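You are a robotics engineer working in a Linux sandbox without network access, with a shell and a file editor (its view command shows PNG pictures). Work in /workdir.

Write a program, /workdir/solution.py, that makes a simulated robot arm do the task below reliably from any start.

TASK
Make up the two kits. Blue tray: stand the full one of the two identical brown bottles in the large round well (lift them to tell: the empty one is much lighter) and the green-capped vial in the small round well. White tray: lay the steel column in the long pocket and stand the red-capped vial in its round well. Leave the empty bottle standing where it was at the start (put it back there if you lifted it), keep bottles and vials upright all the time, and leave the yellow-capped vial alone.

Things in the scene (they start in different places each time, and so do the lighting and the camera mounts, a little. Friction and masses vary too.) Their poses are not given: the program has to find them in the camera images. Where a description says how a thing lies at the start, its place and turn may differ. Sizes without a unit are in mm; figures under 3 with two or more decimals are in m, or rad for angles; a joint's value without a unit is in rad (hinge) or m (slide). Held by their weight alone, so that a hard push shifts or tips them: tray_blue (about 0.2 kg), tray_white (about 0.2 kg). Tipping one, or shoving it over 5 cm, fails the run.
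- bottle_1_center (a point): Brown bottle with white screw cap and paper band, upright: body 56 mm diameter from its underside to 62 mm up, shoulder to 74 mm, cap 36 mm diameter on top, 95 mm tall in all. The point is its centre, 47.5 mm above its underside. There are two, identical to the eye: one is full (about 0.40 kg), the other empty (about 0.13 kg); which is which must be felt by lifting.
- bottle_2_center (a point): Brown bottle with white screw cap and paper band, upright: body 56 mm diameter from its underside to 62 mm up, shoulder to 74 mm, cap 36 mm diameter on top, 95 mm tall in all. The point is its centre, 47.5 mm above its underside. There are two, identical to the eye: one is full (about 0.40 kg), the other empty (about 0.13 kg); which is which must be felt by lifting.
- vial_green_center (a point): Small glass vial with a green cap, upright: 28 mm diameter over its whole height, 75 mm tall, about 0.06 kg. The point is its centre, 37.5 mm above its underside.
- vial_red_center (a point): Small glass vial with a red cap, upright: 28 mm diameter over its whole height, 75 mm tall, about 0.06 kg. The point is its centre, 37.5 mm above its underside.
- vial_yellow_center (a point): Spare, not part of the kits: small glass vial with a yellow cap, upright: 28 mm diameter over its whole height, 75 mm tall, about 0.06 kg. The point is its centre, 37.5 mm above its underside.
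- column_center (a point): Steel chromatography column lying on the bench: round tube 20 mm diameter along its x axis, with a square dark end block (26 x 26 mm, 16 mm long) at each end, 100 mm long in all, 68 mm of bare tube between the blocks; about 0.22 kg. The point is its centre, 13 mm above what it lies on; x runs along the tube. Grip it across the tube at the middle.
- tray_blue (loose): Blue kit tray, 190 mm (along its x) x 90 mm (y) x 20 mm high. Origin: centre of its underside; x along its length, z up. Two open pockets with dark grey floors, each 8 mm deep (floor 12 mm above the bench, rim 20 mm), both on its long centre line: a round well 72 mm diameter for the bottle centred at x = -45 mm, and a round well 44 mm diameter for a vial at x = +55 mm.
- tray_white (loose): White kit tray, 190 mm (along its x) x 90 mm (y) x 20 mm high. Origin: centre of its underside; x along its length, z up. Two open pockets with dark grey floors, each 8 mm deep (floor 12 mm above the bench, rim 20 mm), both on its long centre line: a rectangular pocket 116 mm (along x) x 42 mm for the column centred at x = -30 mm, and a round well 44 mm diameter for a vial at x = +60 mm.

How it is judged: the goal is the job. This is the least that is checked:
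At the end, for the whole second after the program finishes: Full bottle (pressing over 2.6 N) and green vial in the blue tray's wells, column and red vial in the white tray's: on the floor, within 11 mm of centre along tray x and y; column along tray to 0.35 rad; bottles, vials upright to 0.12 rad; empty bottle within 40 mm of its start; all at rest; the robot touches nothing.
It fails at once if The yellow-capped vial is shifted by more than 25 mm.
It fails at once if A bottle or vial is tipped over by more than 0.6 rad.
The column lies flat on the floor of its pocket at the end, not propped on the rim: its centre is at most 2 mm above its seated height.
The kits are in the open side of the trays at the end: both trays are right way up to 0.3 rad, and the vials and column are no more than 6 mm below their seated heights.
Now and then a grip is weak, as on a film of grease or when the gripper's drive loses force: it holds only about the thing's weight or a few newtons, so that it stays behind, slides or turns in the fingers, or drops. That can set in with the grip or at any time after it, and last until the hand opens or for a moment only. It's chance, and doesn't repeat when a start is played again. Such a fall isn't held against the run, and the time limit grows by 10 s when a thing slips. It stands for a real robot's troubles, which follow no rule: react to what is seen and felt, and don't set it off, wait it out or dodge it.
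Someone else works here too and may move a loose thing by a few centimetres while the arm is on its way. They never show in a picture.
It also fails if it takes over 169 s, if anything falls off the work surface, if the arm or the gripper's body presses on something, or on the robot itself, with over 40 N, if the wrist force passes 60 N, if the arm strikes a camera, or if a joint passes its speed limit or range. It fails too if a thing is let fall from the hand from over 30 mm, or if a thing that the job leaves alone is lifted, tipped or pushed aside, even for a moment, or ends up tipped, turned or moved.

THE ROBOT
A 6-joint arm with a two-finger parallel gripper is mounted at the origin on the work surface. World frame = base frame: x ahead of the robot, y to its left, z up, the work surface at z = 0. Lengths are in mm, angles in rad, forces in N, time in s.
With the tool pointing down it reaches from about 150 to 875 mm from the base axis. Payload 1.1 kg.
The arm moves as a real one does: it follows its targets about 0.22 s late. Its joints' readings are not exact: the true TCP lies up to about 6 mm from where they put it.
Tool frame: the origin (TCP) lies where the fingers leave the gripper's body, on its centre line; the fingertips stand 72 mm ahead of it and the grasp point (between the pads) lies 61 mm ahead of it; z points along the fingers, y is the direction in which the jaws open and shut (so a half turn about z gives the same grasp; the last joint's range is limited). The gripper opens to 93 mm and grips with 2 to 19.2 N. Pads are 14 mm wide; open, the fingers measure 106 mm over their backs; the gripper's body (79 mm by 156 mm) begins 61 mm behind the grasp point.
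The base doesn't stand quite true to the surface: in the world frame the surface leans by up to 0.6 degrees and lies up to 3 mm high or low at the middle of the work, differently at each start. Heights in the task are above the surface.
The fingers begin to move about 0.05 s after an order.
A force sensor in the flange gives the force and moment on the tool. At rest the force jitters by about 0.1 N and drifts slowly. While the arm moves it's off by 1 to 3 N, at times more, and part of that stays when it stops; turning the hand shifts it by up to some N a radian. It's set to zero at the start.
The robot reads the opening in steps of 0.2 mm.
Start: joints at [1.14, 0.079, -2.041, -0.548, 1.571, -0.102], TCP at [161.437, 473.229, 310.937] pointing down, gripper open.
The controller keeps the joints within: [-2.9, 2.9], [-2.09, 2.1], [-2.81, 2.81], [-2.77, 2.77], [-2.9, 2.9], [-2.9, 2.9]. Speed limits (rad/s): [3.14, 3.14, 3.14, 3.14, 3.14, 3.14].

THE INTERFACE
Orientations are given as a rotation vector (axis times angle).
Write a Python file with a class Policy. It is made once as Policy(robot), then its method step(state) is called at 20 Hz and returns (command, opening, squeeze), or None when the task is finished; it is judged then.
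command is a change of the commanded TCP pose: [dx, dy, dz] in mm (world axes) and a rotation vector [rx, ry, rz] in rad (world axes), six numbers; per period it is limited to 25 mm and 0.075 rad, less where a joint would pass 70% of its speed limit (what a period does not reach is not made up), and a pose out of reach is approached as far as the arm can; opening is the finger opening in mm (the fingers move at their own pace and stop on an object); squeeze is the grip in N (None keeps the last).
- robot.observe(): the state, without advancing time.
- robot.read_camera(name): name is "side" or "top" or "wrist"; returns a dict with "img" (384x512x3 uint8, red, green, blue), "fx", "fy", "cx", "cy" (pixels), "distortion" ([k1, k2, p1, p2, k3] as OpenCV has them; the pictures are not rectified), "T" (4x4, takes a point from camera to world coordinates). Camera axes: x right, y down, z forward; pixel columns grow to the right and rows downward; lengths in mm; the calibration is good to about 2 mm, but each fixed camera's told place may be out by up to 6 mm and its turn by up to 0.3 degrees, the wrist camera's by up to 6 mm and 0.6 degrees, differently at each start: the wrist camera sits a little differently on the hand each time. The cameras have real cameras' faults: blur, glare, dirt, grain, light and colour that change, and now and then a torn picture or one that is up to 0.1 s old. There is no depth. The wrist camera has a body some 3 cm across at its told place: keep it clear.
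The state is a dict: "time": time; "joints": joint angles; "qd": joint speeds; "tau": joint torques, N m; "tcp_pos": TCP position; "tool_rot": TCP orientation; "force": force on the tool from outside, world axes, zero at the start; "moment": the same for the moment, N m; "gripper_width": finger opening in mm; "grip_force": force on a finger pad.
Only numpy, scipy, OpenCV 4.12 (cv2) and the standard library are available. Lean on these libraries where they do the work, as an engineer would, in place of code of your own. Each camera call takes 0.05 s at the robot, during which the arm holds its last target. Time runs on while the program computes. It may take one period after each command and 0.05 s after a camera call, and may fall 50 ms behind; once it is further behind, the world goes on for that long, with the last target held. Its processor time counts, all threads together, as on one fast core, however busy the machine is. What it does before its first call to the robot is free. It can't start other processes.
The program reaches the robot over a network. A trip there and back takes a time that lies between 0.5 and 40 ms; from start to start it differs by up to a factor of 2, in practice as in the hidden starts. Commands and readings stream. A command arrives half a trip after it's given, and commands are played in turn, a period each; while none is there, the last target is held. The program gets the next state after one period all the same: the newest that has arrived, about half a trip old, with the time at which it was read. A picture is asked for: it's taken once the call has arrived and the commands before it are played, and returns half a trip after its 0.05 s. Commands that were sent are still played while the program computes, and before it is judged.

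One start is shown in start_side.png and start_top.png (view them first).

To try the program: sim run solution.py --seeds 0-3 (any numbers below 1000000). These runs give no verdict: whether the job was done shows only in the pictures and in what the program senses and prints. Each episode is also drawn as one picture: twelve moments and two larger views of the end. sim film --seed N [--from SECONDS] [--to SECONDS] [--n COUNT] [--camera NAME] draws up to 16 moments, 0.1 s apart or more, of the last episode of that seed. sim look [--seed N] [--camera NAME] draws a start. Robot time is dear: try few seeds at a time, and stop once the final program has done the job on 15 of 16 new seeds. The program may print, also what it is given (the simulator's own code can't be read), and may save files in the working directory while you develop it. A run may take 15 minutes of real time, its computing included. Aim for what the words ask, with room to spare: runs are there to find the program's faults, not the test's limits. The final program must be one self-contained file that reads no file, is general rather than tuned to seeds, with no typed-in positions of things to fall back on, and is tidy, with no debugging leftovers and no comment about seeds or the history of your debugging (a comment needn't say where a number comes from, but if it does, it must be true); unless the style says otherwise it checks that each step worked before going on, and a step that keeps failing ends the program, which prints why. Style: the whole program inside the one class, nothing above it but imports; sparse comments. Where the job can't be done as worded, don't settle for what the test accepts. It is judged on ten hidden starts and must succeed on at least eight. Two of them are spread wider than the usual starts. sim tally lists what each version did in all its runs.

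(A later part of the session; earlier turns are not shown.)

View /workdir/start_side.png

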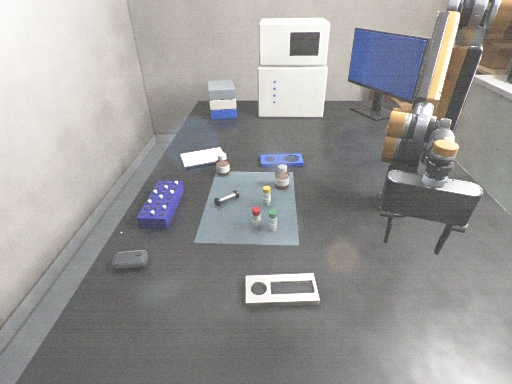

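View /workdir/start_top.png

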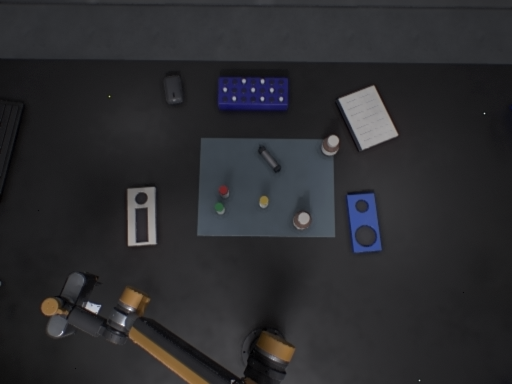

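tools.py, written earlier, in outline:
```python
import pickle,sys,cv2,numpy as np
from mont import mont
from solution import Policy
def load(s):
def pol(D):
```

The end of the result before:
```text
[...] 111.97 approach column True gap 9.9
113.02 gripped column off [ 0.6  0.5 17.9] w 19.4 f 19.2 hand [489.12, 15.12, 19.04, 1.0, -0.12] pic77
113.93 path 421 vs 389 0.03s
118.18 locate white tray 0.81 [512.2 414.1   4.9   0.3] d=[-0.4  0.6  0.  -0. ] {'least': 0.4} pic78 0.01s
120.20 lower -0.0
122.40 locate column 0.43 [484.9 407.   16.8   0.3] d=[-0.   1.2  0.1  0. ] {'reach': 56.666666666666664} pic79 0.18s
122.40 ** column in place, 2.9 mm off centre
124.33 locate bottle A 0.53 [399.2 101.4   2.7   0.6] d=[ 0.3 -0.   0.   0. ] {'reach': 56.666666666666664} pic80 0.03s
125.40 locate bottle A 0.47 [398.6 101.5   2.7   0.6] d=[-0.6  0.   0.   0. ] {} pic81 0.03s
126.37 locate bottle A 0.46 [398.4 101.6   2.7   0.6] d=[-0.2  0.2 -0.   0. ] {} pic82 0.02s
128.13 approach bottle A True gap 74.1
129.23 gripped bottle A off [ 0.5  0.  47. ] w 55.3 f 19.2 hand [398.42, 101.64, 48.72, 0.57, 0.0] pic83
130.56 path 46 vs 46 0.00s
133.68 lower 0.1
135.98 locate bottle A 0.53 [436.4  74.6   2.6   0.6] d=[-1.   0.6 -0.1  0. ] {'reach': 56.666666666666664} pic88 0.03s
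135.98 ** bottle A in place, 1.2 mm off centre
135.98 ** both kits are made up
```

```bash
cd /workdir; python3 - <<'E'
from tools import *
for s,t in ((35,27.07),(0,34.69),(11,27.48),(35,55.9),(35,48.1)):
    L=load(s)['log']; T=np.array([l['time'] for l in L]); F=np.array([l['force'][2] for l in L]); Z=np.array([l['tcp_pos'][2]-61 for l in L]); G=np.array([l['grip_force'] for l in L])
    b=np.arange(t-4,t+4,.3); m=lambda A:np.array([A[(T>=x)&(T<x+.3)].mean() for x in b])
    print(s);print(' z',m(Z));print(' F',m(F));print(' g',m(G))
mont([cv2.resize(i,(333,250),interpolation=cv2.INTER_AREA) for i in [c['img'] for c in load(0)['pics'][1:7]]+overlay(0)[3:]+overlay(35)[10:]],'m.png',6)
E
```

View /workdir/m.png

```text
35
 z [123.6 117.9  97.   71.5  53.6  50.1  49.7  49.6  49.6  49.6  51.1  58.6  61.   61.4  61.7  62.1  58.1  54.3  51.3  49.6  49.2  48.6  50.   71.9 117.  146.5 181.2]
 F [ 0.1  0.7  0.4  0.3  0.5  0.8  0.7  0.7  0.6  0.6 -0.9 -1.9 -1.9 -1.8 -1.8 -1.7 -1.4 -1.1 -1.   6.5  3.7  0.1 -0.2 -1.  -0.3 -1.  -0.4]
 g [ 0.   0.   0.   0.   0.   0.   0.   6.4 19.2 19.2 19.2 19.2 19.2 19.2 19.2 19.2 19.2 19.2 19.2 19.2  6.8  0.   0.   0.   0.   0.   0. ]
0
 z [124.1 116.   93.5  68.3  53.   50.7  50.3  50.2  50.2  50.2  52.4  59.8  61.7  62.1  62.5  62.7  57.9  54.2  51.3  50.2  49.8  49.3  51.1  79.  123.1 152.2 184.3]
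 F [ 0.6  0.4  0.4  0.4  0.4  0.5  0.5  0.6  0.7  0.8 -1.  -1.6 -1.7 -1.6 -1.8 -1.3 -1.  -0.7 -0.2  5.9  1.9  0.4 -0.2 -0.7 -0.1 -0.6 -0.2]
 g [ 0.   0.   0.   0.   0.   0.   0.   9.6 19.2 19.2 19.2 19.2 19.2 19.2 19.2 19.2 19.2 19.2 19.2 19.2  3.6  0.   0.   0.   0.   0.   0. ]
11
 z [121.4 113.4  90.8  65.7  50.4  48.   47.7  47.6  47.6  47.6  50.9  57.8  59.1  59.5  59.8  60.3  56.2  52.2  49.1  47.6  47.4  46.8  47.3  70.  116.5 146.3 181.3]
 F [ 0.6  0.7  0.4  0.6  0.2  0.2  0.3  0.3  0.4  0.8 -1.3 -1.7 -1.7 -1.6 -1.6 -1.  -0.9 -0.6 -0.6  5.4  3.1  0.7  0.1 -0.6 -0.1 -0.6 -0. ]
 g [ 0.   0.   0.   0.   0.   0.   0.   9.7 19.2 19.2 19.2 19.2 19.2 19.2 19.2 19.2 19.2 19.2 19.2 19.2  7.1  0.   0.   0.   0.   0.   0. ]
35
 z [121.4 110.6  86.9  62.2  49.7  48.2  47.9  47.9  47.9  47.9  51.2  58.1  59.5  59.8  61.5  71.4  76.3  77.   77.2  76.4  76.   76.   76.   75.1  69.3  64.5  61.3]
 F [ 0.4  0.3  0.5  0.3  0.4  0.4  0.3  0.3  0.5  0.2 -4.5 -4.4 -4.4 -4.3 -4.6 -4.4 -4.1 -4.3 -4.2 -4.1 -4.1 -4.  -4.3 -4.3 -3.7 -3.6 -3.6]
 g [ 0.   0.   0.   0.   0.   0.   0.  12.9 19.2 19.2 19.2 19.2 19.2 19.2 19.2 19.2 19.2 19.2 19.2 19.2 19.2 19.2 19.2 19.2 19.2 19.2 19.2]
35
 z [121.7 113.6  91.1  65.9  50.6  48.3  47.9  47.9  47.9  47.9  50.2  57.5  59.4  59.7  59.7  57.7  58.3  58.9  63.2  95.9 132.1 139.7 140.8 138.  124.6 122.2 121.4]
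 F [ 0.6  0.7  0.4  0.3  0.3  0.3  0.6  0.9  0.9  1.  -2.8 -3.1 -3.5 -3.4 -1.5  1.7 -0.1 -0.3 -0.8 -0.7 -0.2 -0.5 -0.5  0.   0.2  0.2  0.4]
 g [ 0.   0.   0.   0.   0.   0.   0.   9.7 19.2 19.2 19.2 19.2 19.2 19.2 19.2 19.2  0.   0.   0.   0.   0.   0.   0.   0.   0.   0.   0. ]
```

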